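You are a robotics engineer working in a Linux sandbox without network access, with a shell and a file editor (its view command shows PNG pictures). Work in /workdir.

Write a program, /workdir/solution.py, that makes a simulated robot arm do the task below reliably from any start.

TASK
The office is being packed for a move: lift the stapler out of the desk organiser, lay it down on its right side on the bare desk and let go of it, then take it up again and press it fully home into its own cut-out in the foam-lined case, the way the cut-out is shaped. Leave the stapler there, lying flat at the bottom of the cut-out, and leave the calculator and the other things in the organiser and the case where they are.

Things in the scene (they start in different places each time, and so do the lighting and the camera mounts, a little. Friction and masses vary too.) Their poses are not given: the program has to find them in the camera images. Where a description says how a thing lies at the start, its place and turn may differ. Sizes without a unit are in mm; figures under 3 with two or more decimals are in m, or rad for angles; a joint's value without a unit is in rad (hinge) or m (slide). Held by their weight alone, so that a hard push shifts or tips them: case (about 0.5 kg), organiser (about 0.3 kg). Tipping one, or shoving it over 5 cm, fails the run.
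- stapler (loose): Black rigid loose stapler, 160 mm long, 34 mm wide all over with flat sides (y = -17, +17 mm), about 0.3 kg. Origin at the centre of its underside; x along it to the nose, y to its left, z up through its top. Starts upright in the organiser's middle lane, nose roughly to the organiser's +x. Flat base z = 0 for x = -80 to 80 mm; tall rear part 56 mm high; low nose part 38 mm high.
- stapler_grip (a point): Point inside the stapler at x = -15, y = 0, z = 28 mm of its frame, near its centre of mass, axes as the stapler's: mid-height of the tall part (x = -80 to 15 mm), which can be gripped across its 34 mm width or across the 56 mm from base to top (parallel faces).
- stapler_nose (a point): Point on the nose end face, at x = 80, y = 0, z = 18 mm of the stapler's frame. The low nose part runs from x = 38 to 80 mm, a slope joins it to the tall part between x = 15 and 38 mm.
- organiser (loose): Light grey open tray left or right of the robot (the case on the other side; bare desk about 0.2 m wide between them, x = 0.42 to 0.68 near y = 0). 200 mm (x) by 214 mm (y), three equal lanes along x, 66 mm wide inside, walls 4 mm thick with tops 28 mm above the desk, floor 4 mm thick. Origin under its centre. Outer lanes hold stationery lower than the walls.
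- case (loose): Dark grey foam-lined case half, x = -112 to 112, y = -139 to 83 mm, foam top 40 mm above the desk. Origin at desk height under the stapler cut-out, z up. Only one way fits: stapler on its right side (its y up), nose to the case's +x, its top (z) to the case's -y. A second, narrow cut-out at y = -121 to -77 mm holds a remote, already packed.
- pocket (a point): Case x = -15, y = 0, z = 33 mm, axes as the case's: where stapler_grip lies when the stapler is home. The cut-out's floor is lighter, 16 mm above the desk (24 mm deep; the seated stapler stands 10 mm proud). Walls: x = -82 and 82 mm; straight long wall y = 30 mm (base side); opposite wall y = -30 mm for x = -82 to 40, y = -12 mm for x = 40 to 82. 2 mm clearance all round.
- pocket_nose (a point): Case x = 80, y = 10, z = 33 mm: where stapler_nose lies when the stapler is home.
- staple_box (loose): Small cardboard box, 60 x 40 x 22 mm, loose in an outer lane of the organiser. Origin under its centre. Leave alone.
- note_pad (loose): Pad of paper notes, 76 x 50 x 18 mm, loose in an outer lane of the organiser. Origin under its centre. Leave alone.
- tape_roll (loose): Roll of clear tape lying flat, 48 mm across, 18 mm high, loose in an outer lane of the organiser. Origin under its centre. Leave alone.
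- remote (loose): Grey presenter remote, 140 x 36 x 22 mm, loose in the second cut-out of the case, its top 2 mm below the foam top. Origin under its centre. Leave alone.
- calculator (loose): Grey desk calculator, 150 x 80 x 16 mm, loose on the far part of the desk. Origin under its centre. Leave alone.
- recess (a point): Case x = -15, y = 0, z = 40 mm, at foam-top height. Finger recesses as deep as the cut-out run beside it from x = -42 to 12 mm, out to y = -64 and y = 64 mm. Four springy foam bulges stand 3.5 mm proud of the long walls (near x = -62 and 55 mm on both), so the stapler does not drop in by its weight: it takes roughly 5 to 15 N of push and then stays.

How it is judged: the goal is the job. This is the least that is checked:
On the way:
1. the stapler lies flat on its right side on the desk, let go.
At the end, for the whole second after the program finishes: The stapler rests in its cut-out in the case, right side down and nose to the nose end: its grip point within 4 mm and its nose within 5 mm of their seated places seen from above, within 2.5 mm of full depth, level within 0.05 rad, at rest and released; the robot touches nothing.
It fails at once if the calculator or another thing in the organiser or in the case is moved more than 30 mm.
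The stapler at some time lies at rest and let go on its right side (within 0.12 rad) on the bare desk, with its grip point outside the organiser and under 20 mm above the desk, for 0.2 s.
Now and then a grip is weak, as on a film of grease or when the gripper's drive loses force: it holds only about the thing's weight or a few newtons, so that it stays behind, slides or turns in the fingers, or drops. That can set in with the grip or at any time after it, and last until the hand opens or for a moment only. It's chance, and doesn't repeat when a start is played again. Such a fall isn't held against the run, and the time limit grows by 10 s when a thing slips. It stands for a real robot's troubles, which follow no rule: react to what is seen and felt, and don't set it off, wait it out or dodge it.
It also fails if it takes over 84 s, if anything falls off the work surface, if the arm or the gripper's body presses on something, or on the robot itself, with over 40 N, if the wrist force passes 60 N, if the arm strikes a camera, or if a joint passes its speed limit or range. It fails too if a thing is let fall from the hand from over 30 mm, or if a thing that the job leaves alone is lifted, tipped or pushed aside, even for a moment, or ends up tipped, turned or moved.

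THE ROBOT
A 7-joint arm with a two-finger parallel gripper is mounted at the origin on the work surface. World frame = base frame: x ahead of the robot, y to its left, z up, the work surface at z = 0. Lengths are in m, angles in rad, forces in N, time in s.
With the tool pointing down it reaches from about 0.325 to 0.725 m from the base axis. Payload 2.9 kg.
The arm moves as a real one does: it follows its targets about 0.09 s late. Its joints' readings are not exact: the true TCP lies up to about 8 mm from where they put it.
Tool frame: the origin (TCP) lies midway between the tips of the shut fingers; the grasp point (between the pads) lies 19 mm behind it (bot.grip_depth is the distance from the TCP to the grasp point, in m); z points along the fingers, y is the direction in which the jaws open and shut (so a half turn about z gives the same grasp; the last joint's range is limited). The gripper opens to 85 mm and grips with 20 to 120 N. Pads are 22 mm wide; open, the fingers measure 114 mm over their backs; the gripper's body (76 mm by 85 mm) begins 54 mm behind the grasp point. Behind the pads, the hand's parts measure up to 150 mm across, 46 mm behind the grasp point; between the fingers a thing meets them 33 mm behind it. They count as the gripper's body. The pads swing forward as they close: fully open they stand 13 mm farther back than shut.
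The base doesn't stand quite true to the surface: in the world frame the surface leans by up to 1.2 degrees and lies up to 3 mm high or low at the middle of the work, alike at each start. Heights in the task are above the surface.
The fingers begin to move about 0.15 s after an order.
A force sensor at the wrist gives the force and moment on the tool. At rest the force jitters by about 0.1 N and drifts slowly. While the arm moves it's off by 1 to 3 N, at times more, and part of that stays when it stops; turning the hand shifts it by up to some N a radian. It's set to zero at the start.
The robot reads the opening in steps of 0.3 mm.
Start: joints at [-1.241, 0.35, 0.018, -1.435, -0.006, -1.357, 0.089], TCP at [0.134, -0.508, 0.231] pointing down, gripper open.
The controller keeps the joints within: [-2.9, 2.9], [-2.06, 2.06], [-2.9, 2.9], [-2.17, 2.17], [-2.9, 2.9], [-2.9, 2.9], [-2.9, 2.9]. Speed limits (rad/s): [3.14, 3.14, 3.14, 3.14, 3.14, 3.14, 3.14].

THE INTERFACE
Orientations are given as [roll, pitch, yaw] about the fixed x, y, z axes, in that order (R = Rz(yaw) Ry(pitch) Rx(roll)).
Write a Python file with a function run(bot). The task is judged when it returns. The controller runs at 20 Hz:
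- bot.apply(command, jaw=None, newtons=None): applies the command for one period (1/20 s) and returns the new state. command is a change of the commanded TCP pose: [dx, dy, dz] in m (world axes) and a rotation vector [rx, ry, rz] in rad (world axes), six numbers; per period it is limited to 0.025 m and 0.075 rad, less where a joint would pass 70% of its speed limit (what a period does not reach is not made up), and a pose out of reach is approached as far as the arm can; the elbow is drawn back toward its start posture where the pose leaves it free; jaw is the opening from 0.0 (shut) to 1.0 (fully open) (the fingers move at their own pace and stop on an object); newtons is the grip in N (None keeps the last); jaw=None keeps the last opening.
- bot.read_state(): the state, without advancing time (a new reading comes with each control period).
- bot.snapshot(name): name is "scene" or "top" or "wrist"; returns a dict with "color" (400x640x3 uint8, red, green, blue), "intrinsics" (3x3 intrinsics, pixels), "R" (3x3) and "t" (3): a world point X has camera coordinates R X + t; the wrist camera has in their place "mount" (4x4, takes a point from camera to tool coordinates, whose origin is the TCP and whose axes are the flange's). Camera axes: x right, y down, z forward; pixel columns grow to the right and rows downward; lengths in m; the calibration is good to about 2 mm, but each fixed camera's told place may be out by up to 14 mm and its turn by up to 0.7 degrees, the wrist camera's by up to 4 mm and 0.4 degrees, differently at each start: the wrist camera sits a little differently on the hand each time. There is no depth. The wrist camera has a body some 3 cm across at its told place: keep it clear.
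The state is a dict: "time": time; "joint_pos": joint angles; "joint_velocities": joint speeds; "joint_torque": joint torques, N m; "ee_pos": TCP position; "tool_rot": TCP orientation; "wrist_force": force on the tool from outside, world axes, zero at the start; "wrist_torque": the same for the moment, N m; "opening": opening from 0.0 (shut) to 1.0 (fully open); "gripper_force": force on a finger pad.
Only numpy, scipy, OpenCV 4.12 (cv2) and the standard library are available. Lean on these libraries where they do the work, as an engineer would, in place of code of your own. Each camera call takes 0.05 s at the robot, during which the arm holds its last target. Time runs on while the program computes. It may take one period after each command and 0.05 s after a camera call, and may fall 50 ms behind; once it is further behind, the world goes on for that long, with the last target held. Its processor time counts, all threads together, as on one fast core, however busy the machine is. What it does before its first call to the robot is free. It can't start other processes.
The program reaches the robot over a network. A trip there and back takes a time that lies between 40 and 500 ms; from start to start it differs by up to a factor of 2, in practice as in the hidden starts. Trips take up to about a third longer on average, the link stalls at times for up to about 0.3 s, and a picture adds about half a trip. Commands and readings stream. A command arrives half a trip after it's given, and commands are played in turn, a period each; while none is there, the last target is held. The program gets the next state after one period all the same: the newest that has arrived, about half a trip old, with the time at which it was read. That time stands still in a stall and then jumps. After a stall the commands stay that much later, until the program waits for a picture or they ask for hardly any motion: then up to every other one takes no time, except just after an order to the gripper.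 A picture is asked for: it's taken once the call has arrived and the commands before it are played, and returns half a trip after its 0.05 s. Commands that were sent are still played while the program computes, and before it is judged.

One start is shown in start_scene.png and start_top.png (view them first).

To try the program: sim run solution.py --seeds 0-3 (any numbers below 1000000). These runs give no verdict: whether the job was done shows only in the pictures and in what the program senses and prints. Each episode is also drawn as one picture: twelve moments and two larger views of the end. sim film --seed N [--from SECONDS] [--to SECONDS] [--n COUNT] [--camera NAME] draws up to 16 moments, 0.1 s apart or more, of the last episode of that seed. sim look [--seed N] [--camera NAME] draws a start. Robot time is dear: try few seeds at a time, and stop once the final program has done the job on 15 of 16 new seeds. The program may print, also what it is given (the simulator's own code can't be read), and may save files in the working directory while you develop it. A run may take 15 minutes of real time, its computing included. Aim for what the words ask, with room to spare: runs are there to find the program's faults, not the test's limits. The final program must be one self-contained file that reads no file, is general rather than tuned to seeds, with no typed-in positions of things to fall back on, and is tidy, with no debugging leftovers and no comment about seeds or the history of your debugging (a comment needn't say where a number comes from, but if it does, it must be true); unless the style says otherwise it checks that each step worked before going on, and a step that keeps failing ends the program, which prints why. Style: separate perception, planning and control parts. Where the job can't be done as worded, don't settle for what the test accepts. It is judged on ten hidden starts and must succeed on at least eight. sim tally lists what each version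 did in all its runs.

View /workdir/start_scene.png

View /workdir/start_top.png

```bash
cd /workdir; ls -la; sim --help; sim run --help; sim film --help; sim look --help; nproc; python3 -c "import matplotlib; print(matplotlib.__version__)"
```

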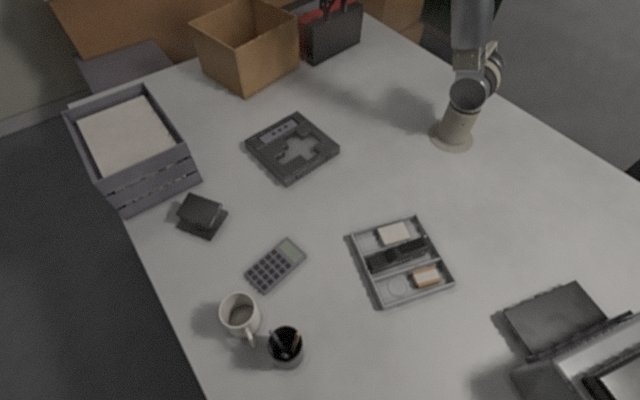

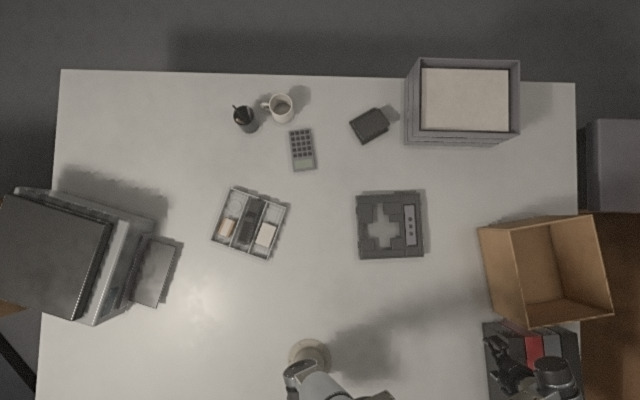

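```text
total 640
drwxr-xr-x  3 agent agent   4096 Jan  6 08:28 .
drwxr-xr-x 23 root  root    4096 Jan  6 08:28 ..
drwxr-xr-x  2 agent agent   4096 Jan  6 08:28 pics
-rw-r--r--  1 agent agent 332572 Jan  1  1970 start_scene.png
-rw-r--r--  1 agent agent 304429 Jan  1  1970 start_top.png
usage: sim [-h] {run,look,film,tally} ...

positional arguments:
  {run,look,film,tally}

options:
  -h, --help            show this help message and exit
usage: sim run [-h] [--seeds SEEDS] [--film] program

positional arguments:
  program

options:
  -h, --help     show this help message and exit
  --seeds SEEDS
  --film
usage: sim film [-h] [--seed SEED] [--from START] [--to STOP] [--n N]
                [--camera CAMERA]

options:
  -h, --help       show this help message and exit
  --seed SEED
  --from START
  --to STOP
  --n N
  --camera CAMERA
usage: sim look [-h] [--seed SEED] [--camera CAMERA]

options:
  -h, --help       show this help message and exit
  --seed SEED
  --camera CAMERA
4
Traceback (most recent call last):
  File "<string>", line 1, in <module>
    import matplotlib; print(matplotlib.__version__)
    ^^^^^^^^^^^^^^^^^
ModuleNotFoundError: No module named 'matplotlib'
```

```bash
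cd /workdir; sim look --seed 1 --camera wrist; for s in 1 2 3 4; do sim look --seed $s --camera top; done; ls pics; python3 -c "import numpy, scipy, cv2,sys; print(numpy.__version__, scipy.__version__, cv2.__version__,sys.version)"; sim tally
```

```text
picture: /workdir/pics/look_1.png
picture: /workdir/pics/look_2.png
picture: /workdir/pics/look_3.png
picture: /workdir/pics/look_4.png
picture: /workdir/pics/look_5.png
look_1.png
look_2.png
look_3.png
look_4.png
look_5.png
2.3.5 1.16.1 4.12.0 3.13.15 (main, Aug  5 2026, 12:25:43) [GCC 15.3.0]
no runs yet
```

```bash
cd /workdir; python3 -c "
import cv2,numpy as np
I=[cv2.imread(f'pics/look_{i}.png') for i in range(1,6)]
print([i.shape for i in I])
cv2.imwrite('m.png',np.vstack([np.hstack(I[1:3]),np.hstack(I[3:5])]))"
```

View /workdir/m.png

View /workdir/pics/look_1.png

```text
[(400, 640, 3), (400, 640, 3), (400, 640, 3), (400, 640, 3), (400, 640, 3)]
```

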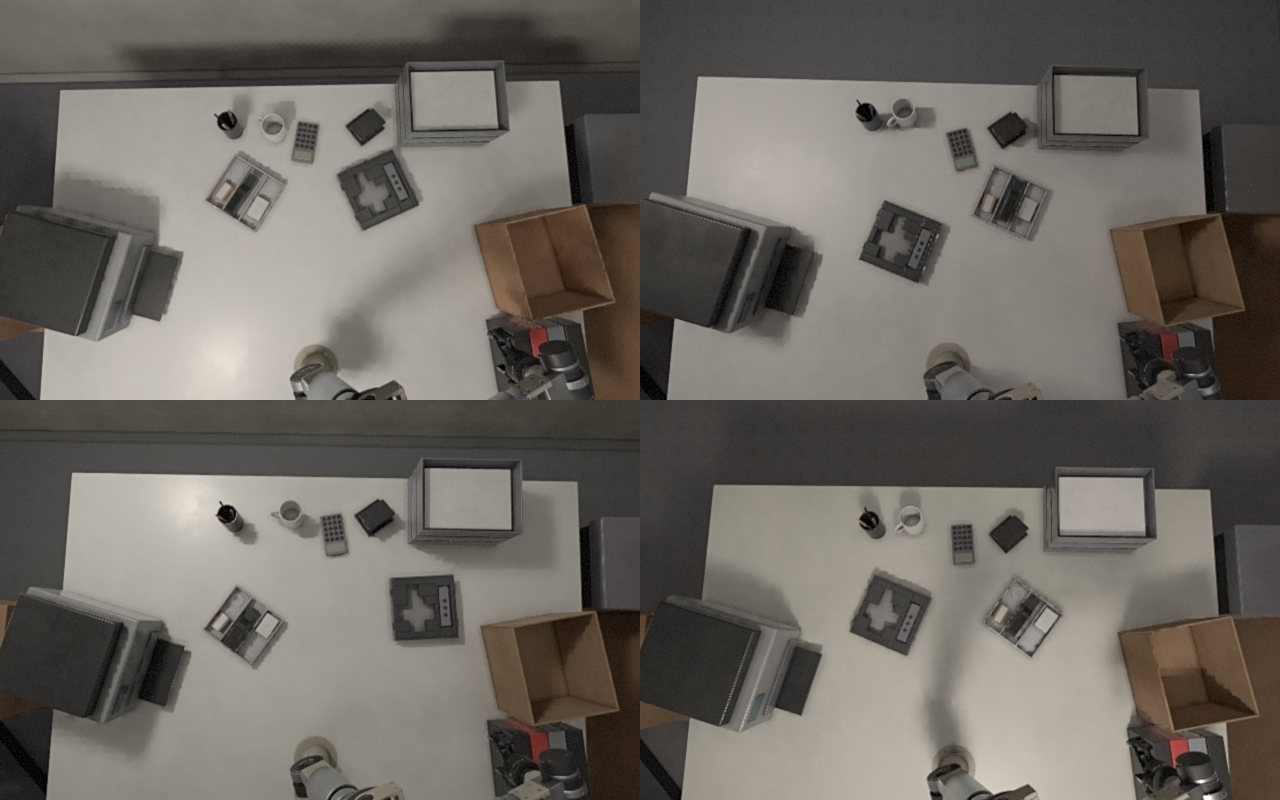

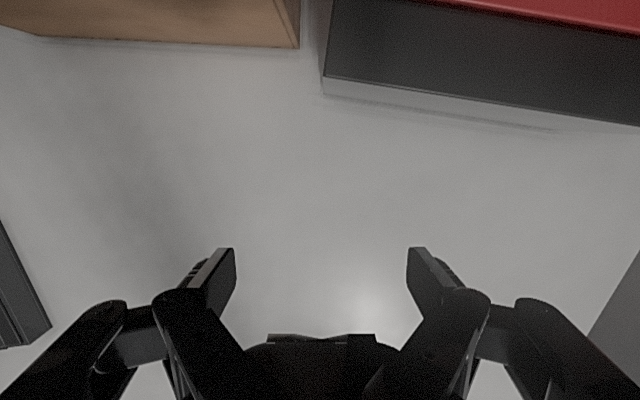

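```bash
cd /workdir; mkdir -p data; cat > ex1.py <<'E'
import numpy as np, pickle, time, cv2
from scipy.spatial.transform import Rotation as Ro
np.set_printoptions(precision=4,suppress=True,linewidth=150)
def run(bot):
    s=bot.read_state(); print(s, bot.grip_depth, [a for a in dir(bot) if a[0]!='_'])
    D=[];L=[]
    def snap(n):
        t0=bot.read_state()['time']
        im=bot.snapshot(n); st=bot.read_state(); D.append((n,im,st)); print(n,t0,st['time'],st['ee_pos'],st['joint_pos'])
        return im
    for n in('top','scene','wrist'):
        im=snap(n); print({k:v for k,v in im.items() if k!='color'})
    P=np.array(s['ee_pos']);R=Ro.from_euler('xyz',s['tool_rot']) if np.size(s['tool_rot'])==3 else Ro.from_matrix(s['tool_rot'])
    def go(p,r,T,jaw=None):
        nonlocal P,R
        n=int(T*20);p0=P.copy();rv=(r*R.inv()).as_rotvec();u0=0
        for i in range(1,n+1):
            t=i/n;u=t*t*(3-2*t)
            st=bot.apply(np.r_[(np.array(p)-p0)*(u-u0),rv*(u-u0)],jaw=jaw);u0=u
            L.append((p0+(np.array(p)-p0)*u,st))
        P=np.array(p,float);R=r
        for i in range(12): L.append((P,bot.apply(np.zeros(6))))
    R0=R; print(R0.as_matrix())
    az=np.arctan2(P[1],P[0])
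    rz=lambda a:Ro.from_euler('z',a)
    base=rz(-az)*R0
    x=base.as_matrix()[:,0]; sgn=np.sign(x[0]); print(base.as_matrix())
    down=Ro.from_matrix(np.array([[sgn,0,0],[0,-sgn,0],[0,0,-1.]])) if abs(x[0])>.7 else base
    go([.45,-.25,.2],down,2.5); snap('wrist')
    go([.45,-.25,.12],down,1); snap('wrist')
    go([.45,0,.2],down,1.5); snap('wrist');snap('top');snap('scene')
    go([.45,.25,.2],down,1.5); snap('wrist')
    go([.45,.25,.12],down,1,jaw=0.0); snap('wrist')
    go([.5,0,.15],down,1.5,jaw=.4); snap('wrist')
    go([.5,0,.15],Ro.from_euler('x',-.95)*down,1.5); snap('wrist');snap('scene')
    go([.5,0,.15],Ro.from_euler('x',.95)*down,2.5); snap('wrist');snap('scene')
    pickle.dump((D,L),open(f'data/ex1_{int(time.time()*10)%100000}.pk','wb'))
E
sim run ex1.py --seeds 1; ls data pics
```

```text
seed 1: ran (22.02 s)
  peaks (forces smoothed over 0.04 s; joint_speed as a share of its limit): {'wrist_N': 2.34, 'joint_speed': 0.37}
  printed:
    {'time': 0.0, 'joint_pos': array([-1.2446,  0.3548,  0.0223, -1.4414, -0.0062, -1.3561,  0.0909]), 'joint_velocities': array([-0.0137, -0.0022,  0.002 ,  0.0029,  0.0034,  0.0013,  0.0009]), 'joint_torque': array([  0.3613, -23.3483,  -0.942 ,  12.3284,  -1.9213,  -0.0502,   0.0194]), 'ee_pos': array([ 0.1339, -0.5055,  0.2259]), 'tool_rot': array([-3.1409,  0.0107, -1.3132]), 'wrist_force': array([0., 0., 0.]), 'wrist_torque': array([ 0.0031, -0.007 ,  0.0021]), 'gripper_force': 0.0, 'opening': 0.9986416861826697} 0.0187 ['PlanningError', 'apply', 'grip_depth', 'read_state', 'snapshot']
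    top 0.0 0.1333 [ 0.1339 -0.5056  0.226 ] [-1.2449  0.3547  0.0223 -1.4413 -0.0062 -1.356   0.0909]
    {'intrinsics': array([[333.8116,   0.    , 317.6617],
           [  0.    , 333.8116, 199.7716],
           [  0.    ,   0.    ,   1.    ]]), 'R': array([[-0.0199, -0.9998, -0.0046],
           [-0.9958,  0.0202, -0.0892],
           [ 0.0893,  0.0028, -0.996 ]]), 't': array([0.0103, 0.5712, 1.1628])}
    scene 0.1333 0.3333 [ 0.1335 -0.5057  0.226 ] [-1.2453  0.3547  0.0222 -1.4413 -0.0063 -1.3561  0.0909]
    {'intrinsics': array([[333.5644,   0.    , 315.5251],
           [  0.    , 333.5644, 199.8269],
           [  0.    ,   0.    ,   1.    ]]), 'R': array([[-0.8098,  0.5865,  0.0157],
           [ 0.4833,  0.6821, -0.5487],
           [-0.3325, -0.4368, -0.8359]]), 't': array([ 0.4614, -0.256 ,  1.1221])}
    wrist 0.3333 0.5083 [ 0.1336 -0.5056  0.226 ] [-1.2453  0.3547  0.0223 -1.4413 -0.0062 -1.3561  0.0909]
    {'intrinsics': array([[286.1004,   0.    , 320.6271],
           [  0.    , 286.1004, 198.0372],
           [  0.    ,   0.    ,   1.    ]]), 'mount': array([[-0.0001, -0.9628, -0.2703,  0.0694],
           [ 1.    , -0.0002,  0.0001, -0.0018],
           [-0.0002, -0.2703,  0.9628, -0.1427],
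           [ 0.    ,  0.    ,  0.    ,  1.    ]])}
    [[ 0.2548 -0.967  -0.002 ]
     [-0.9669 -0.2548  0.0105]
     [-0.0107 -0.0007 -0.9999]]
    [[ 0.9999 -0.0014 -0.0107]
     [-0.0014 -1.      0.0007]
     [-0.0107 -0.0007 -0.9999]]
    wrist 3.6083 3.825 [ 0.4498 -0.2529  0.2054] [-0.596   0.3066  0.2175 -1.5608 -0.0654 -1.2715 -0.3692]
    wrist 5.425 5.6083 [ 0.4494 -0.2514  0.1245] [-0.5074  0.3931  0.106  -1.665  -0.0419 -1.078  -0.3911]
    wrist 7.7167 7.9083 [ 0.4504 -0.0021  0.2062] [-0.0028  0.1711  0.1127 -1.7328 -0.0225 -1.2266  0.115 ]
    top 7.9083 8.1 [ 0.4504 -0.002   0.2056] [-0.0017  0.1726  0.1116 -1.7325 -0.0223 -1.2266  0.1147]
    scene 8.1 8.2667 [ 0.4504 -0.002   0.2054] [-0.0016  0.1731  0.1115 -1.7324 -0.0224 -1.2266  0.1146]
    wrist 10.375 10.5667 [0.4506 0.2478 0.2054] [ 0.4646  0.3097  0.1671 -1.5573 -0.0612 -1.2708  0.6402]
    wrist 12.175 12.3583 [0.4489 0.2471 0.1241] [ 0.5352  0.3944  0.0764 -1.6666 -0.0408 -1.0771  0.6236]
    wrist 14.4667 14.65 [ 0.5004 -0.0012  0.1552] [ 0.1264  0.3567 -0.053  -1.6373  0.021  -1.1375  0.0674]
    wrist 16.7583 17.0083 [ 0.5007 -0.0025  0.1563] [ 0.6801  0.6806 -0.2264 -1.647  -0.6959 -1.3949  0.795 ]
    scene 17.0083 17.1917 [ 0.5003 -0.0023  0.1559] [ 0.6803  0.6807 -0.2266 -1.6469 -0.6941 -1.395   0.7946]
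    wrist 20.2917 20.4833 [ 0.5015 -0.0022  0.1558] [-0.5651  0.6012  0.2022 -1.5232  0.756  -1.4876 -0.6233]
    scene 20.4833 20.675 [ 0.5008 -0.002   0.1552] [-0.5657  0.6012  0.2031 -1.5253  0.7551 -1.4868 -0.6227]
seed 1 drawn, picture: /workdir/pics/film_1_1.png
1 run
data:
ex1_44206.pk

pics:
film_1_1.png
look_1.png
look_2.png
look_3.png
look_4.png
look_5.png
```

```bash
cd /workdir; cat > v1.py <<'E'
import pickle,cv2,numpy as np,glob
np.set_printoptions(precision=4,suppress=True,linewidth=170)
D,L=pickle.load(open(glob.glob('data/ex1_*')[0],'rb'))
I=[d[1]['color'][...,::-1] for d in D]
idx=[3,4,5,8,9,10,12,14]
cv2.imwrite('m.png',np.vstack([np.hstack([I[idx[i]],I[idx[i+1]]]) for i in range(0,8,2)]))
for p,s in L[55:100:2]+L[-70::3]: print(round(s['time'],3),p,s['ee_pos']-p,s['tool_rot'],s['wrist_force'],s['opening'])
E
python3 v1.py
```

View /workdir/m.png

View /workdir/pics/film_1_1.png

```text
3.308 [ 0.45 -0.25  0.2 ] [ 0.0016 -0.0012  0.0056] [ 3.1366 -0.0103  0.0074] [0.1638 1.3569 0.0952] 0.9986416861826697
3.4 [ 0.45 -0.25  0.2 ] [-0.001  -0.0045  0.0056] [ 3.1359 -0.0089 -0.001 ] [-0.153  0.154  0.644] 0.9986416861826697
3.508 [ 0.45 -0.25  0.2 ] [-0.0028 -0.0078  0.0055] [ 3.1374 -0.0095 -0.0096] [-0.7151 -0.0751  0.3618] 0.9986416861826697
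3.608 [ 0.45 -0.25  0.2 ] [-0.0016 -0.0057  0.0054] [ 3.139  -0.0103 -0.006 ] [0.4265 1.2565 0.0435] 0.9986416861826697
3.925 [ 0.45   -0.25    0.1978] [ 0.0001 -0.0024  0.0076] [ 3.1405 -0.0104  0.0005] [0.2334 0.8292 0.3406] 0.9986416861826697
4.025 [ 0.45   -0.25    0.1917] [-0.0001 -0.0022  0.0132] [ 3.1411 -0.0093  0.0006] [-0.2835  0.8595  0.4358] 0.9986416861826697
4.125 [ 0.45   -0.25    0.1827] [ 0.0015 -0.003   0.0203] [ 3.1394 -0.0131  0.0003] [0.4518 0.5264 0.9012] 0.9986416861826697
4.217 [ 0.45   -0.25    0.1718] [ 0.0022 -0.0031  0.0255] [ 3.1389 -0.0147  0.0007] [0.3129 0.4936 0.8706] 0.9986416861826697
4.325 [ 0.45 -0.25  0.16] [ 0.0015 -0.0025  0.0263] [ 3.1399 -0.0127  0.001 ] [0.312  0.8196 0.5648] 0.9986416861826697
4.417 [ 0.45   -0.25    0.1482] [ 0.001  -0.0023  0.0274] [ 3.1404 -0.0117  0.0011] [0.5456 0.6237 0.8938] 0.9986416861826697
4.517 [ 0.45   -0.25    0.1373] [ 0.0008 -0.0021  0.0261] [ 3.1408 -0.011   0.0012] [0.7196 1.0427 0.6691] 0.9986416861826697
4.625 [ 0.45   -0.25    0.1283] [ 0.0007 -0.0018  0.0223] [ 3.1412 -0.0107  0.0017] [0.8934 0.7053 0.4641] 0.9986416861826697
4.725 [ 0.45   -0.25    0.1222] [ 0.0012 -0.0009  0.0185] [-3.1414 -0.011   0.0036] [0.4367 0.6752 0.6887] 0.9986416861826697
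4.808 [ 0.45 -0.25  0.12] [0.0022 0.0005 0.0137] [-3.1402 -0.0115  0.0067] [0.3907 1.2349 0.4795] 0.9986416861826697
4.925 [ 0.45 -0.25  0.12] [0.0021 0.0009 0.0072] [-3.1407 -0.011   0.0072] [ 0.1614  1.1176 -0.1318] 0.9986416861826697
5.017 [ 0.45 -0.25  0.12] [ 0.0015 -0.0003  0.0056] [-3.1415 -0.0109  0.0048] [0.1849 0.7777 0.4729] 0.9986416861826697
5.125 [ 0.45 -0.25  0.12] [ 0.0001 -0.0019  0.0051] [ 3.1415 -0.0102  0.001 ] [0.4758 0.8443 0.6888] 0.9986416861826697
5.225 [ 0.45 -0.25  0.12] [-0.0006 -0.002   0.0048] [-3.1415 -0.0092  0.0004] [0.3035 1.1203 0.5769] 0.9986416861826697
5.325 [ 0.45 -0.25  0.12] [-0.001  -0.0016  0.0044] [-3.1411 -0.0083  0.0007] [0.1223 0.8574 0.7477] 0.9986416861826697
5.425 [ 0.45 -0.25  0.12] [-0.0014 -0.0013  0.004 ] [-3.1407 -0.0073  0.001 ] [0.3074 0.9043 0.2895] 0.9986416861826697
5.717 [ 0.45   -0.2468  0.121 ] [-0.0001 -0.0049  0.0039] [ 3.1413 -0.0096  0.0013] [0.0939 1.0059 0.3624] 0.9986416861826697
5.817 [ 0.45   -0.2379  0.1239] [ 0.0001 -0.0133  0.0011] [ 3.1411 -0.0097  0.0016] [-0.187   0.5739  0.1684] 0.9986416861826697
5.917 [ 0.45   -0.224   0.1283] [ 0.0021 -0.0232 -0.0029] [ 3.1415 -0.0107  0.0008] [-0.2473  0.7822 -0.6768] 0.9986416861826697
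16.408 [0.5  0.   0.15] [0.0005 0.0001 0.0045] [ 2.1949 -0.0071  0.0118] [ 0.1709  1.2162 -0.0707] 0.4016276346604215
16.558 [0.5  0.   0.15] [ 0.0007 -0.0016  0.0054] [ 2.1915 -0.0079  0.0091] [ 0.2419  1.2412 -0.5588] 0.4016276346604215
16.708 [0.5  0.   0.15] [ 0.0008 -0.0022  0.0059] [ 2.1898 -0.007   0.0094] [ 0.2414  1.376  -0.3171] 0.4016276346604215
17.283 [0.5  0.   0.15] [ 0.0002 -0.0023  0.0058] [ 2.189  -0.0048  0.0088] [0.4979 1.3746 0.0159] 0.4016276346604215
17.442 [0.5  0.   0.15] [ 0.0002 -0.0015  0.0042] [ 2.1954 -0.0022  0.0106] [0.1896 1.2644 0.233 ] 0.4016276346604215
17.592 [0.5  0.   0.15] [ 0.001  -0.0017  0.0041] [ 2.2327 -0.0037  0.0097] [ 0.2899  1.5611 -0.3298] 0.4016276346604215
17.742 [0.5  0.   0.15] [ 0.0019 -0.0014  0.0056] [ 2.3039 -0.008   0.0089] [ 0.2306  2.3359 -0.2332] 0.4016276346604215
17.892 [0.5  0.   0.15] [ 0.0017 -0.0018  0.0059] [ 2.4036 -0.0083  0.0081] [0.5757 1.7561 0.3902] 0.4016276346604215
18.042 [0.5  0.   0.15] [ 0.0016 -0.0021  0.0061] [ 2.5268 -0.0083  0.0079] [ 0.332   1.7636 -0.072 ] 0.4016276346604215
18.192 [0.5  0.   0.15] [ 0.0015 -0.0023  0.0062] [ 2.669  -0.0081  0.0086] [0.7692 1.3945 0.8793] 0.4016276346604215
18.342 [0.5  0.   0.15] [-0.0008 -0.0032  0.0048] [ 2.824  -0.0039  0.0094] [0.9324 1.5917 0.6994] 0.4016276346604215
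18.492 [0.5  0.   0.15] [-0.0023 -0.0035  0.0038] [ 2.989  -0.0018  0.0111] [-0.2415  1.3849  0.9844] 0.4016276346604215
18.642 [0.5  0.   0.15] [-0.0019 -0.0034  0.0037] [-3.1243 -0.0054  0.0116] [0.5015 0.6374 0.9853] 0.4016276346604215
18.792 [0.5  0.   0.15] [-0.0017 -0.0035  0.0064] [-2.9556 -0.0125  0.0093] [-0.3355  1.0365  1.6746] 0.4016276346604215
18.942 [0.5  0.   0.15] [-0.0009 -0.0036  0.0074] [-2.7934 -0.0181  0.0064] [-0.098   0.4112  0.6913] 0.4016276346604215
19.092 [0.5  0.   0.15] [-0.001  -0.0067  0.0066] [-2.6483 -0.0194  0.0044] [0.2493 0.4028 0.3711] 0.4016276346604215
19.233 [0.5  0.   0.15] [-0.0013 -0.0111  0.0059] [-2.5195 -0.0194 -0.0068] [ 1.1931 -0.5969  0.1136] 0.4016276346604215
19.383 [0.5  0.   0.15] [-0.0018 -0.0131  0.0052] [-2.4029 -0.0183 -0.0131] [0.5499 0.3157 0.4682] 0.4016276346604215
19.542 [0.5  0.   0.15] [-0.0018 -0.0128  0.0047] [-2.3046 -0.0179 -0.0146] [ 0.1261 -0.4613  0.267 ] 0.4016276346604215
19.675 [0.5  0.   0.15] [-0.0013 -0.0106  0.005 ] [-2.2426 -0.0143 -0.0158] [-0.4723 -0.1725  0.6707] 0.4016276346604215
19.842 [0.5  0.   0.15] [-0.0003 -0.0057  0.0051] [-2.202  -0.0107 -0.0112] [ 0.321  -0.1752  0.2479] 0.4016276346604215
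19.992 [0.5  0.   0.15] [ 0.0003 -0.003   0.0057] [-2.1943 -0.0105 -0.0077] [0.1909 0.0935 0.333 ] 0.4016276346604215
20.133 [0.5  0.   0.15] [ 0.001  -0.0017  0.0067] [-2.19   -0.0102 -0.0072] [0.0245 0.1778 0.5203] 0.4016276346604215
20.292 [0.5  0.   0.15] [ 0.0015 -0.0017  0.0067] [-2.1899 -0.0102 -0.0074] [0.1618 0.4077 0.1376] 0.4016276346604215
```

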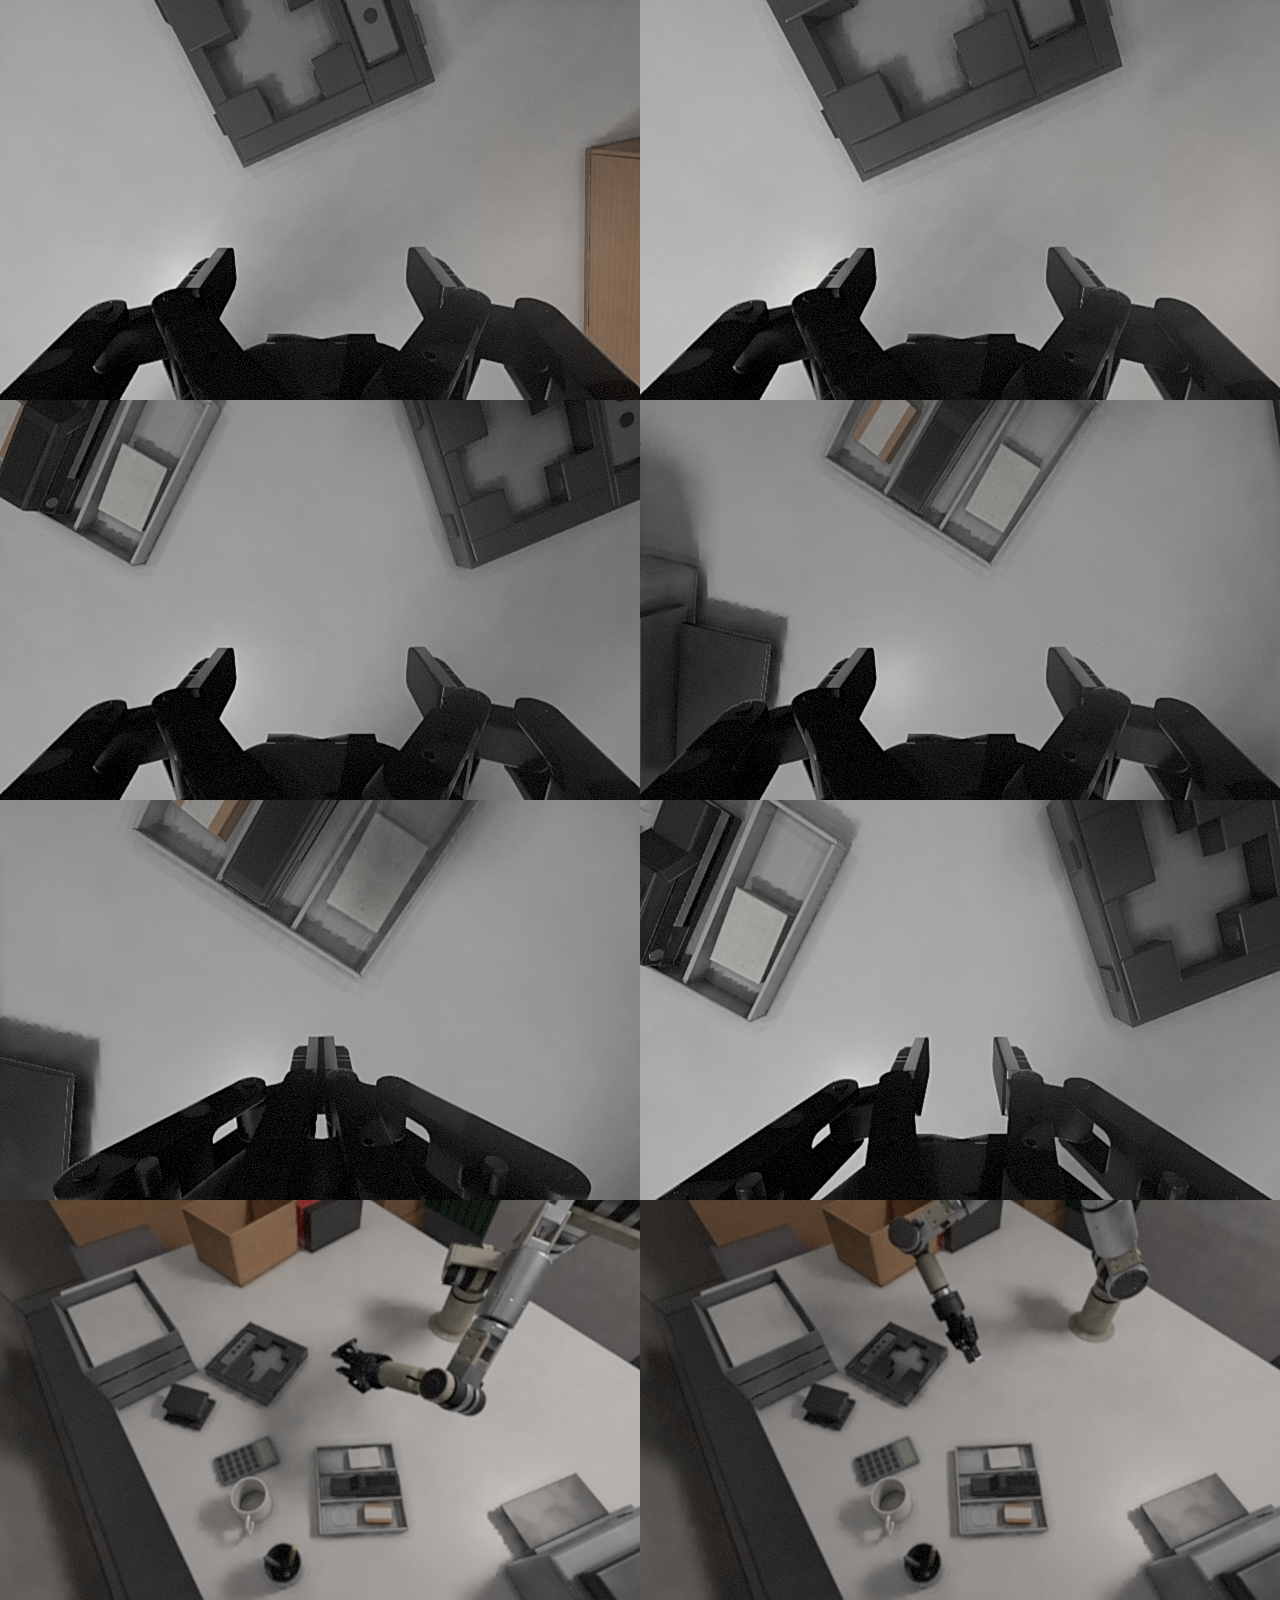

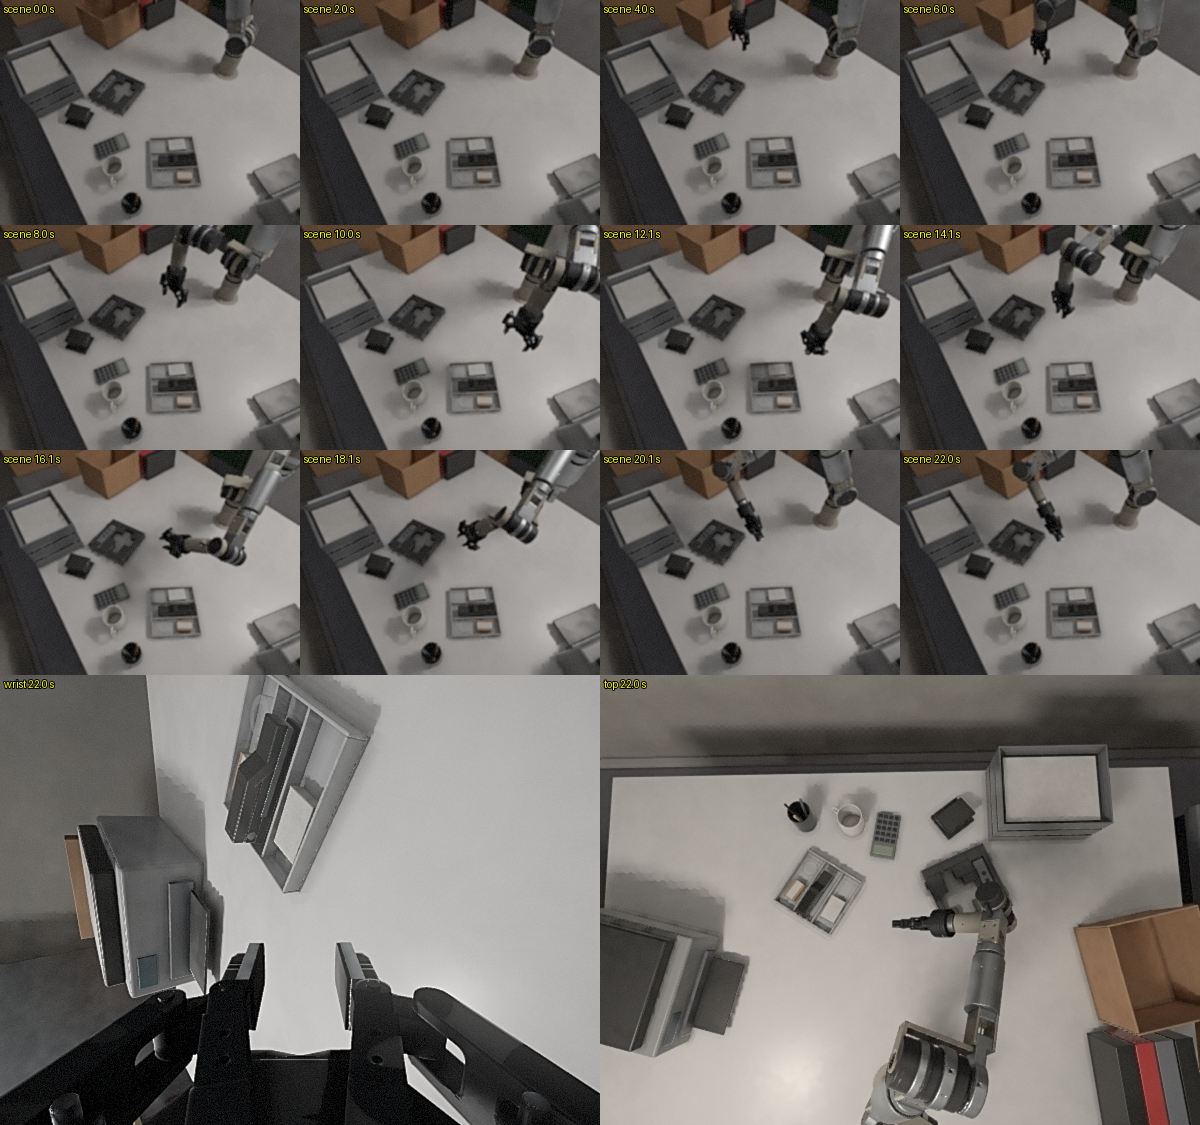

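```bash
cd /workdir; cat > v2.py <<'E'
import pickle,cv2,numpy as np,glob
D,L=pickle.load(open(glob.glob('data/ex1_*')[0],'rb'))
im=D[0][1]
xs=np.arange(.9,.25,-.001);ys=np.arange(.55,-.55,-.001)
X,Y=np.meshgrid(xs,ys,indexing='ij');P=np.stack([X,Y,X*0+.035],-1)
c=(P@im['R'].T+im['t'])@im['intrinsics'].T
o=cv2.remap(im['color'][...,::-1],(c[...,0]/c[...,2]).astype('f4'),(c[...,1]/c[...,2]).astype('f4'),cv2.INTER_CUBIC)
g=lambda a:(255*(a/255.)**.7).astype('u1')
a=cv2.resize(g(D[10][1]['color'][:240,380:,::-1]),None,fx=2.5,fy=2.5,interpolation=cv2.INTER_CUBIC)
b=cv2.resize(g(D[10][1]['color'][:240,:180,::-1]),None,fx=2.5,fy=2.5,interpolation=cv2.INTER_CUBIC)
cv2.imwrite('m.png',np.vstack([o[:,:1100],np.hstack([b,a])]))
E
python3 v2.py
```

View /workdir/m.png

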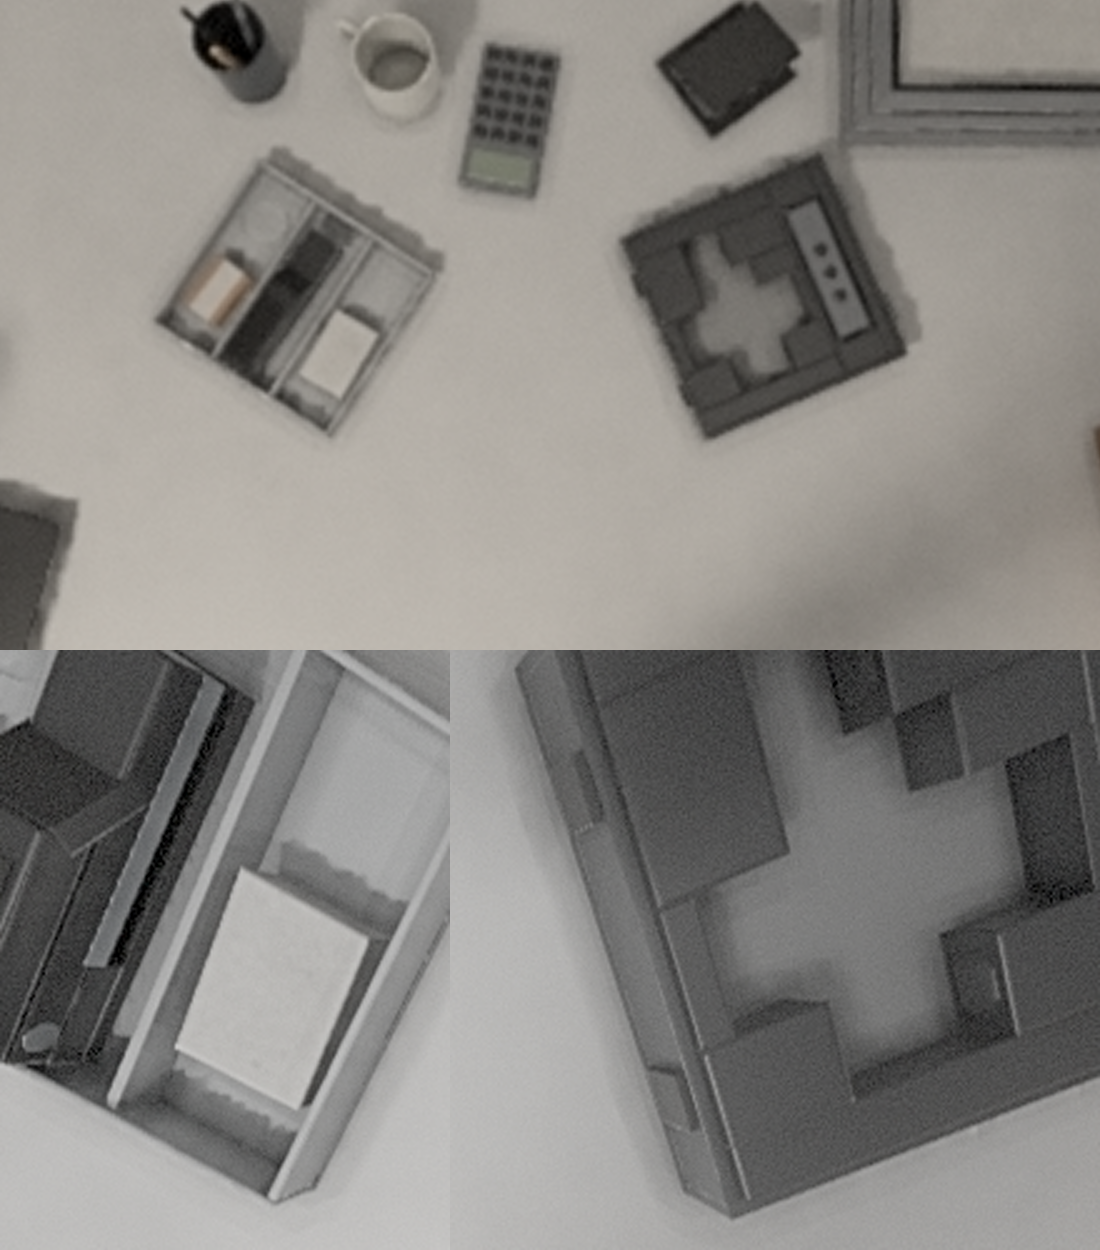

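```bash
cd /workdir; cat > ex2.py <<'E'
import numpy as np, pickle, time, cv2
from scipy.spatial.transform import Rotation as Ro
np.set_printoptions(precision=4,suppress=True,linewidth=150)
def tpl(bounds,bg,rects,s):
    x0,x1,y0,y1=bounds
    X,Y=np.meshgrid(np.arange(x0,x1,1)+.5,np.arange(y0,y1,1)+.5)
    T=np.full(X.shape,bg,'f4')
    for a,b,c,d,v in rects: T[(X>a)&(X<b)&(Y>c)&(Y<d)]=v
    return cv2.resize(T,None,fx=1/s,fy=1/s,interpolation=cv2.INTER_AREA),np.array([x0,y0])+s/2
CASE=((-128,128,-156,100),1,[(-112,112,-139,83,.35),(-82,40,-30,30,.65),(40,82,-12,30,.65),(-42,12,-64,64,.65),(-70,70,-117,-81,.55)])
ORG=((-116,116,-124,124),1,[(-100,100,-107,107,.75),(-100,100,-33,33,.6),(-80,80,-17,17,.2)])
def match(im,T,z,s=4):
    t,o=tpl(*T,s); g=cv2.cvtColor(im['color'],cv2.COLOR_RGB2GRAY).astype('f4')
    H=im['intrinsics']@np.c_[im['R'][:,:2],im['R'][:,2]*z+im['t']]
    best=[];n=260
    for a in np.radians(np.arange(-180,180,4)):
        c,sn=np.cos(a),np.sin(a);A=np.array([[c,-sn],[sn,c]])*s/1000
        M=np.eye(3);M[:2,:2]=A;M[:2,2]=np.array([.55,0])-A@[n/2,n/2]
        w=cv2.warpPerspective(g,H@M,(n,n),flags=cv2.INTER_LINEAR|cv2.WARP_INVERSE_MAP)
        _,v,_,l=cv2.minMaxLoc(cv2.matchTemplate(w,t,cv2.TM_CCOEFF_NORMED))
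        best.append((v,*(M@np.r_[np.array(l)-o/s,1])[:2],a))
    return max(b for b in best if abs(b[3])<1.6)
def run(bot):
    s=bot.read_state()
    D=[];L=[]
    def snap(n):
        im=bot.snapshot(n); st=bot.read_state(); D.append((n,im,st)); return im
    top=snap('top');snap('wrist');t0=time.process_time();c=match(top,CASE,.035);o=match(top,ORG,.035);print(c,o,time.process_time()-t0)
    P=np.array([0.134, -0.508, 0.231]);R=Ro.from_euler('xyz',s['tool_rot'])
    def go(p,r,T,jaw=None,w=10):
        nonlocal P,R
        n=int(T*20);p0=P.copy();rv=(r*R.inv()).as_rotvec();u0=0
        for i in range(1,n+1):
            t=i/n;u=t**3*(10-15*t+6*t*t)
            st=bot.apply(np.r_[(np.array(p)-p0)*(u-u0),rv*(u-u0)],jaw=jaw);u0=u
            L.append((p0+(np.array(p)-p0)*u,st))
        P=np.array(p,float);R=r
        for i in range(w): L.append((P,bot.apply(np.zeros(6))))
    dn=lambda a:Ro.from_euler('xyz',[np.pi,0,a])
    at=lambda o,x,y,z:np.r_[o[1:3],0]+Ro.from_euler('z',o[3]).apply([x,y,z])
    go([.42,-.25,.25],dn(0),2,w=0)
    go(at(c,0,0,.18),dn(c[3]),2);snap('wrist')
    go(at(c,-.012,0,.06),dn(c[3]),1.3);snap('wrist')
    go(at(c,-.012,0,.15),dn(c[3]),1,w=0)
    go(at(o,0,0,.18),dn(o[3]),2);snap('wrist')
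    go(at(o,-.015,0,.10),dn(o[3]),1);snap('wrist')
    go(at(o,-.015,0.06,.12),dn(o[3]),1);snap('wrist')
    go([.52,0,.1],dn(0),1.5);snap('wrist')
    go([.52,0,.02],dn(0),1.2,jaw=0);snap('wrist')
    k=len(L);f0=bot.read_state()['wrist_force']
    for i in range(200):
        P=P-[0,0,.00025];st=bot.apply([0,0,-.00025,0,0,0]);L.append((P,st))
        if st['wrist_force'][2]-f0[2]>15:break
    for i in range(30):L.append((P,bot.apply(np.zeros(6))))
    snap('wrist')
    go(P+[0,0,.01],R,1)
    for p,st in L[k::2]:print(round(st['time'],2),p,st['ee_pos'],st['wrist_force']-f0)
    pickle.dump((D,L),open(f'data/ex2_{int(time.time()*10)%100000}.pk','wb'))
E
python3 -c "
from ex2 import *
import glob
D,L=pickle.load(open(glob.glob('data/ex1_*')[0],'rb'))
print(match(D[0][1],CASE,.035),match(D[0][1],ORG,.035))" && sim run ex2.py --seeds 2
```

```text
(0.8578381538391113, np.float64(0.5962194166245536), np.float64(-0.18740268281667138), np.float64(0.4188790204786391)) (0.7464042901992798, np.float64(0.5991311667277046), np.float64(0.26837684038674886), np.float64(-0.6283185307179586))
seed 2: ran (28.83 s, 0.28 s of it while the program computed)
  peaks (forces smoothed over 0.04 s; joint_speed as a share of its limit): {'wrist_N': 26.52, 'joint_speed': 0.43}
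  printed:
    (0.800507128238678, np.float64(0.45044089750483585), np.float64(0.20011992681978813), np.float64(-0.3490658503988659)) (0.7505649328231812, np.float64(0.5853992415343345), np.float64(-0.21060601534332735), np.float64(-0.4188790204786391)) 0.312180189
    18.97 [0.52   0.     0.0198] [0.5192 0.0004 0.0196] [0.1234 0.3114 0.1982]
    18.97 [0.52   0.     0.0192] [0.5192 0.0004 0.0196] [0.1234 0.3114 0.1982]
    19.18 [0.52   0.     0.0187] [0.519  0.0004 0.0194] [-0.2504  0.2552  0.3047]
    19.27 [0.52   0.     0.0182] [0.5189 0.0004 0.0193] [-0.0424 -0.0207  0.337 ]
    19.37 [0.52   0.     0.0177] [0.5194 0.0004 0.0191] [ 0.1274 -0.0997  0.2275]
    19.48 [0.52   0.     0.0172] [0.5199 0.0005 0.0188] [0.107  0.0462 0.2266]
    19.57 [0.52   0.     0.0167] [0.52   0.0004 0.0184] [-0.0731  0.2415 -0.0615]
    19.67 [0.52   0.     0.0162] [0.5202 0.0005 0.018 ] [-0.0033 -0.1538  0.3024]
    19.77 [0.52   0.     0.0157] [0.5202 0.0005 0.0174] [0.0581 0.0181 0.278 ]
    19.87 [0.52   0.     0.0152] [0.5203 0.0005 0.017 ] [-0.1555  0.2679  0.1113]
    19.97 [0.52   0.     0.0147] [0.5203 0.0005 0.0165] [-0.1141  0.0544 -0.0764]
    20.07 [0.52   0.     0.0142] [0.5203 0.0005 0.0161] [0.1352 0.1047 0.3359]
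    20.18 [0.52   0.     0.0137] [0.5203 0.0005 0.0155] [-0.052  -0.0357 -0.0126]
    20.27 [0.52   0.     0.0132] [0.5203 0.0005 0.0151] [-0.1112  0.1197 -0.1594]
    20.38 [0.52   0.     0.0127] [0.5203 0.0005 0.0145] [ 0.0333 -0.0706 -0.232 ]
    20.47 [0.52   0.     0.0122] [0.5204 0.0005 0.0141] [-0.1143  0.1576 -0.0852]
    20.57 [0.52   0.     0.0117] [0.5204 0.0005 0.0135] [ 0.0566  0.0025 -0.0993]
    20.68 [0.52   0.     0.0112] [0.5204 0.0005 0.0131] [-0.0666  0.1014 -0.0241]
    20.77 [0.52   0.     0.0107] [0.5205 0.0005 0.0126] [-0.1636  0.1558  0.0401]
    20.88 [0.52   0.     0.0102] [0.5205 0.0005 0.0121] [0.069  0.0049 0.1535]
    20.97 [0.52   0.     0.0097] [0.5205 0.0005 0.0117] [ 0.1037 -0.3392  0.3057]
    21.07 [0.52   0.     0.0092] [0.5206 0.0005 0.0111] [0.1949 0.1449 0.2278]
    21.18 [0.52   0.     0.0087] [0.5206 0.0006 0.0107] [-0.1413  0.1574  0.3464]
    21.27 [0.52   0.     0.0082] [0.5206 0.0005 0.0102] [-0.1381  0.2277  0.1486]
    21.38 [0.52   0.     0.0077] [0.5207 0.0005 0.0097] [-0.0245  0.2962  0.0377]
    21.48 [0.52   0.     0.0072] [0.5207 0.0005 0.0092] [-0.1157  0.0844  0.1496]
    21.57 [0.52   0.     0.0067] [0.5208 0.0005 0.0088] [-0.2568 -0.0813 -0.0174]
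    21.66 [0.52   0.     0.0062] [0.5208 0.0005 0.0084] [ 0.0358 -0.1208  0.3146]
    21.77 [0.52   0.     0.0057] [0.5209 0.0005 0.0078] [-0.1175 -0.0485  0.257 ]
    21.88 [0.52   0.     0.0052] [0.521  0.0006 0.0073] [ 0.3171 -0.3768  0.4785]
    21.97 [0.52   0.     0.0047] [0.5211 0.0006 0.0069] [-0.2567 -0.2821  0.3434]
    22.07 [0.52   0.     0.0042] [0.5211 0.0006 0.0064] [ 0.2037 -0.3843  0.4215]
    22.17 [0.52   0.     0.0037] [0.5212 0.0005 0.006 ] [-0.0588 -0.3018  0.2367]
    22.25 [0.52   0.     0.0032] [0.5212 0.0006 0.0056] [ 0.0181 -0.2374  0.2783]
    22.38 [0.52   0.     0.0027] [0.5213 0.0006 0.005 ] [ 0.0734 -0.3217  0.1958]
    22.46 [0.52   0.     0.0022] [0.5214 0.0006 0.0046] [-0.1156 -0.3048  0.4293]
    22.57 [0.52   0.     0.0017] [0.5212 0.0005 0.004 ] [-0.0253 -0.2773  0.1332]
    22.67 [0.52   0.     0.0012] [0.5207 0.0005 0.0032] [-0.098  -0.0376  0.1553]
    22.77 [0.52   0.     0.0007] [0.5205 0.0005 0.0026] [-0.0424 -0.5073  0.4031]
    22.88 [0.52   0.     0.0002] [0.5205 0.0005 0.0021] [-0.2132  0.0935  0.1088]
    22.97 [ 0.52    0.     -0.0003] [0.5204 0.0005 0.0016] [-0.0709 -0.2269  0.2266]
    23.07 [ 0.52    0.     -0.0008] [0.5204 0.0005 0.0011] [-0.1154  0.0907  0.2108]
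    23.18 [ 0.52    0.     -0.0013] [0.5204 0.0004 0.0005] [0.0039 0.0052 0.2128]
    23.26 [ 0.52    0.     -0.0018] [0.5204 0.0005 0.0001] [-0.2368 -0.0836  0.254 ]
    23.37 [ 0.52    0.     -0.0023] [ 0.5204  0.0005 -0.0004] [-0.0709  0.1535  0.8253]
    23.46 [ 0.52    0.     -0.0028] [ 0.5203  0.0005 -0.0009] [-0.1542 -0.1149  0.4333]
    23.56 [ 0.52    0.     -0.0033] [ 0.5204  0.0005 -0.0014] [ 0.0466 -0.3595  0.3756]
    23.66 [ 0.52    0.     -0.0038] [ 0.5203  0.0005 -0.0019] [-0.2565 -0.15    0.2342]
    23.77 [ 0.52    0.     -0.0043] [ 0.5204  0.0005 -0.0024] [-0.1949  0.0474  0.5247]
    23.87 [ 0.52    0.     -0.0048] [ 0.5204  0.0005 -0.0029] [-0.4574 -0.0241  2.4234]
    23.97 [ 0.52    0.     -0.0053] [ 0.5204  0.0005 -0.0029] [-1.6578  0.1267  6.018 ]
    24.07 [ 0.52    0.     -0.0058] [ 0.5203  0.0005 -0.003 ] [-2.5204  0.5051 10.4176]
    24.17 [ 0.52    0.     -0.0063] [ 0.5204  0.0005 -0.0031] [-3.2915  0.9282 13.5899]
    24.24 [ 0.52    0.     -0.0065] [ 0.5204  0.0005 -0.0031] [-4.1279  1.2623 16.2883]
    24.37 [ 0.52    0.     -0.0065] [ 0.5204  0.0005 -0.0032] [-5.2128  1.529  20.6903]
    24.48 [ 0.52    0.     -0.0065] [ 0.5204  0.0005 -0.0032] [-6.3587  1.8234 24.5774]
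    24.57 [ 0.52    0.     -0.0065] [ 0.5204  0.0004 -0.0032] [-6.4637  2.1189 25.2715]
    24.68 [ 0.52    0.     -0.0065] [ 0.5204  0.0005 -0.0032] [-6.4136  1.7911 25.2809]
    24.77 [ 0.52    0.     -0.0065] [ 0.5204  0.0005 -0.0032] [-6.4374  1.8535 25.1826]
    24.87 [ 0.52    0.     -0.0065] [ 0.5204  0.0005 -0.0032] [-6.3949  1.6672 25.146 ]
    24.97 [ 0.52    0.     -0.0065] [ 0.5204  0.0005 -0.0032] [-6.3347  2.0023 25.3099]
    25.06 [ 0.52    0.     -0.0065] [ 0.5204  0.0004 -0.0032] [-6.1035  1.8112 25.427 ]
    25.06 [ 0.52    0.     -0.0065] [ 0.5204  0.0004 -0.0032] [-6.1035  1.8112 25.427 ]
    25.27 [ 0.52    0.     -0.0065] [ 0.5203  0.0004 -0.0032] [-6.1036  1.8894 25.6773]
    25.37 [ 0.52    0.     -0.0065] [ 0.5204  0.0005 -0.0032] [-6.0569  1.9341 25.6959]
    25.46 [ 0.52    0.     -0.0065] [ 0.5204  0.0005 -0.0032] [-5.7883  1.8418 25.6865]
    25.57 [ 0.52    0.     -0.0065] [ 0.5204  0.0005 -0.0032] [-5.8027  1.757  25.6807]
    25.65 [ 0.52    0.     -0.0065] [ 0.5204  0.0004 -0.0032] [-5.9634  1.9976 25.657 ]
    25.97 [ 0.52    0.     -0.0065] [ 0.5204  0.0005 -0.0032] [-5.9047  1.9779 25.9592]
    26.08 [ 0.52    0.     -0.0062] [ 0.5204  0.0005 -0.0032] [-5.7429  1.666  25.9866]
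    26.18 [ 0.52    0.     -0.0055] [ 0.5204  0.0005 -0.0032] [-5.6983  1.9002 25.6782]
    26.28 [ 0.52    0.     -0.0041] [ 0.5203  0.0005 -0.0032] [-5.3567  2.0746 25.3067]
    26.37 [ 0.52    0.     -0.0024] [ 0.5203  0.0004 -0.0032] [-5.2515  1.7947 24.9041]
    26.37 [ 0.52    0.     -0.0006] [ 0.5203  0.0004 -0.0032] [-5.2515  1.7947 24.9041]
    26.57 [0.52   0.     0.0011] [ 0.5203  0.0005 -0.0032] [-4.639   1.9272 24.6409]
    26.68 [0.52   0.     0.0025] [ 0.5203  0.0004 -0.0032] [-2.8614  1.6367 22.8393]
    26.77 [0.52   0.     0.0032] [ 0.5203  0.0005 -0.0031] [ 0.3476  0.9768 15.6557]
    26.87 [0.52   0.     0.0035] [ 0.5203  0.0005 -0.003 ] [1.3124 0.2393 7.3557]
    26.98 [0.52   0.     0.0035] [ 0.5189  0.0004 -0.0028] [0.3017 0.1269 0.6652]
    27.07 [0.52   0.     0.0035] [ 0.5162  0.0004 -0.0019] [-0.8756 -0.0752 -0.1426]
    27.18 [0.52   0.     0.0035] [0.5172 0.0005 0.    ] [ 0.0304 -0.1134  0.0062]
    27.28 [0.52   0.     0.0035] [0.5185 0.0004 0.0018] [ 0.081   0.0956 -0.1407]
    27.38 [0.52   0.     0.0035] [0.5193 0.0003 0.0026] [-0.4596 -0.1093 -0.0205]
seed 2 drawn, picture: /workdir/pics/film_2_2.png
1 run
```

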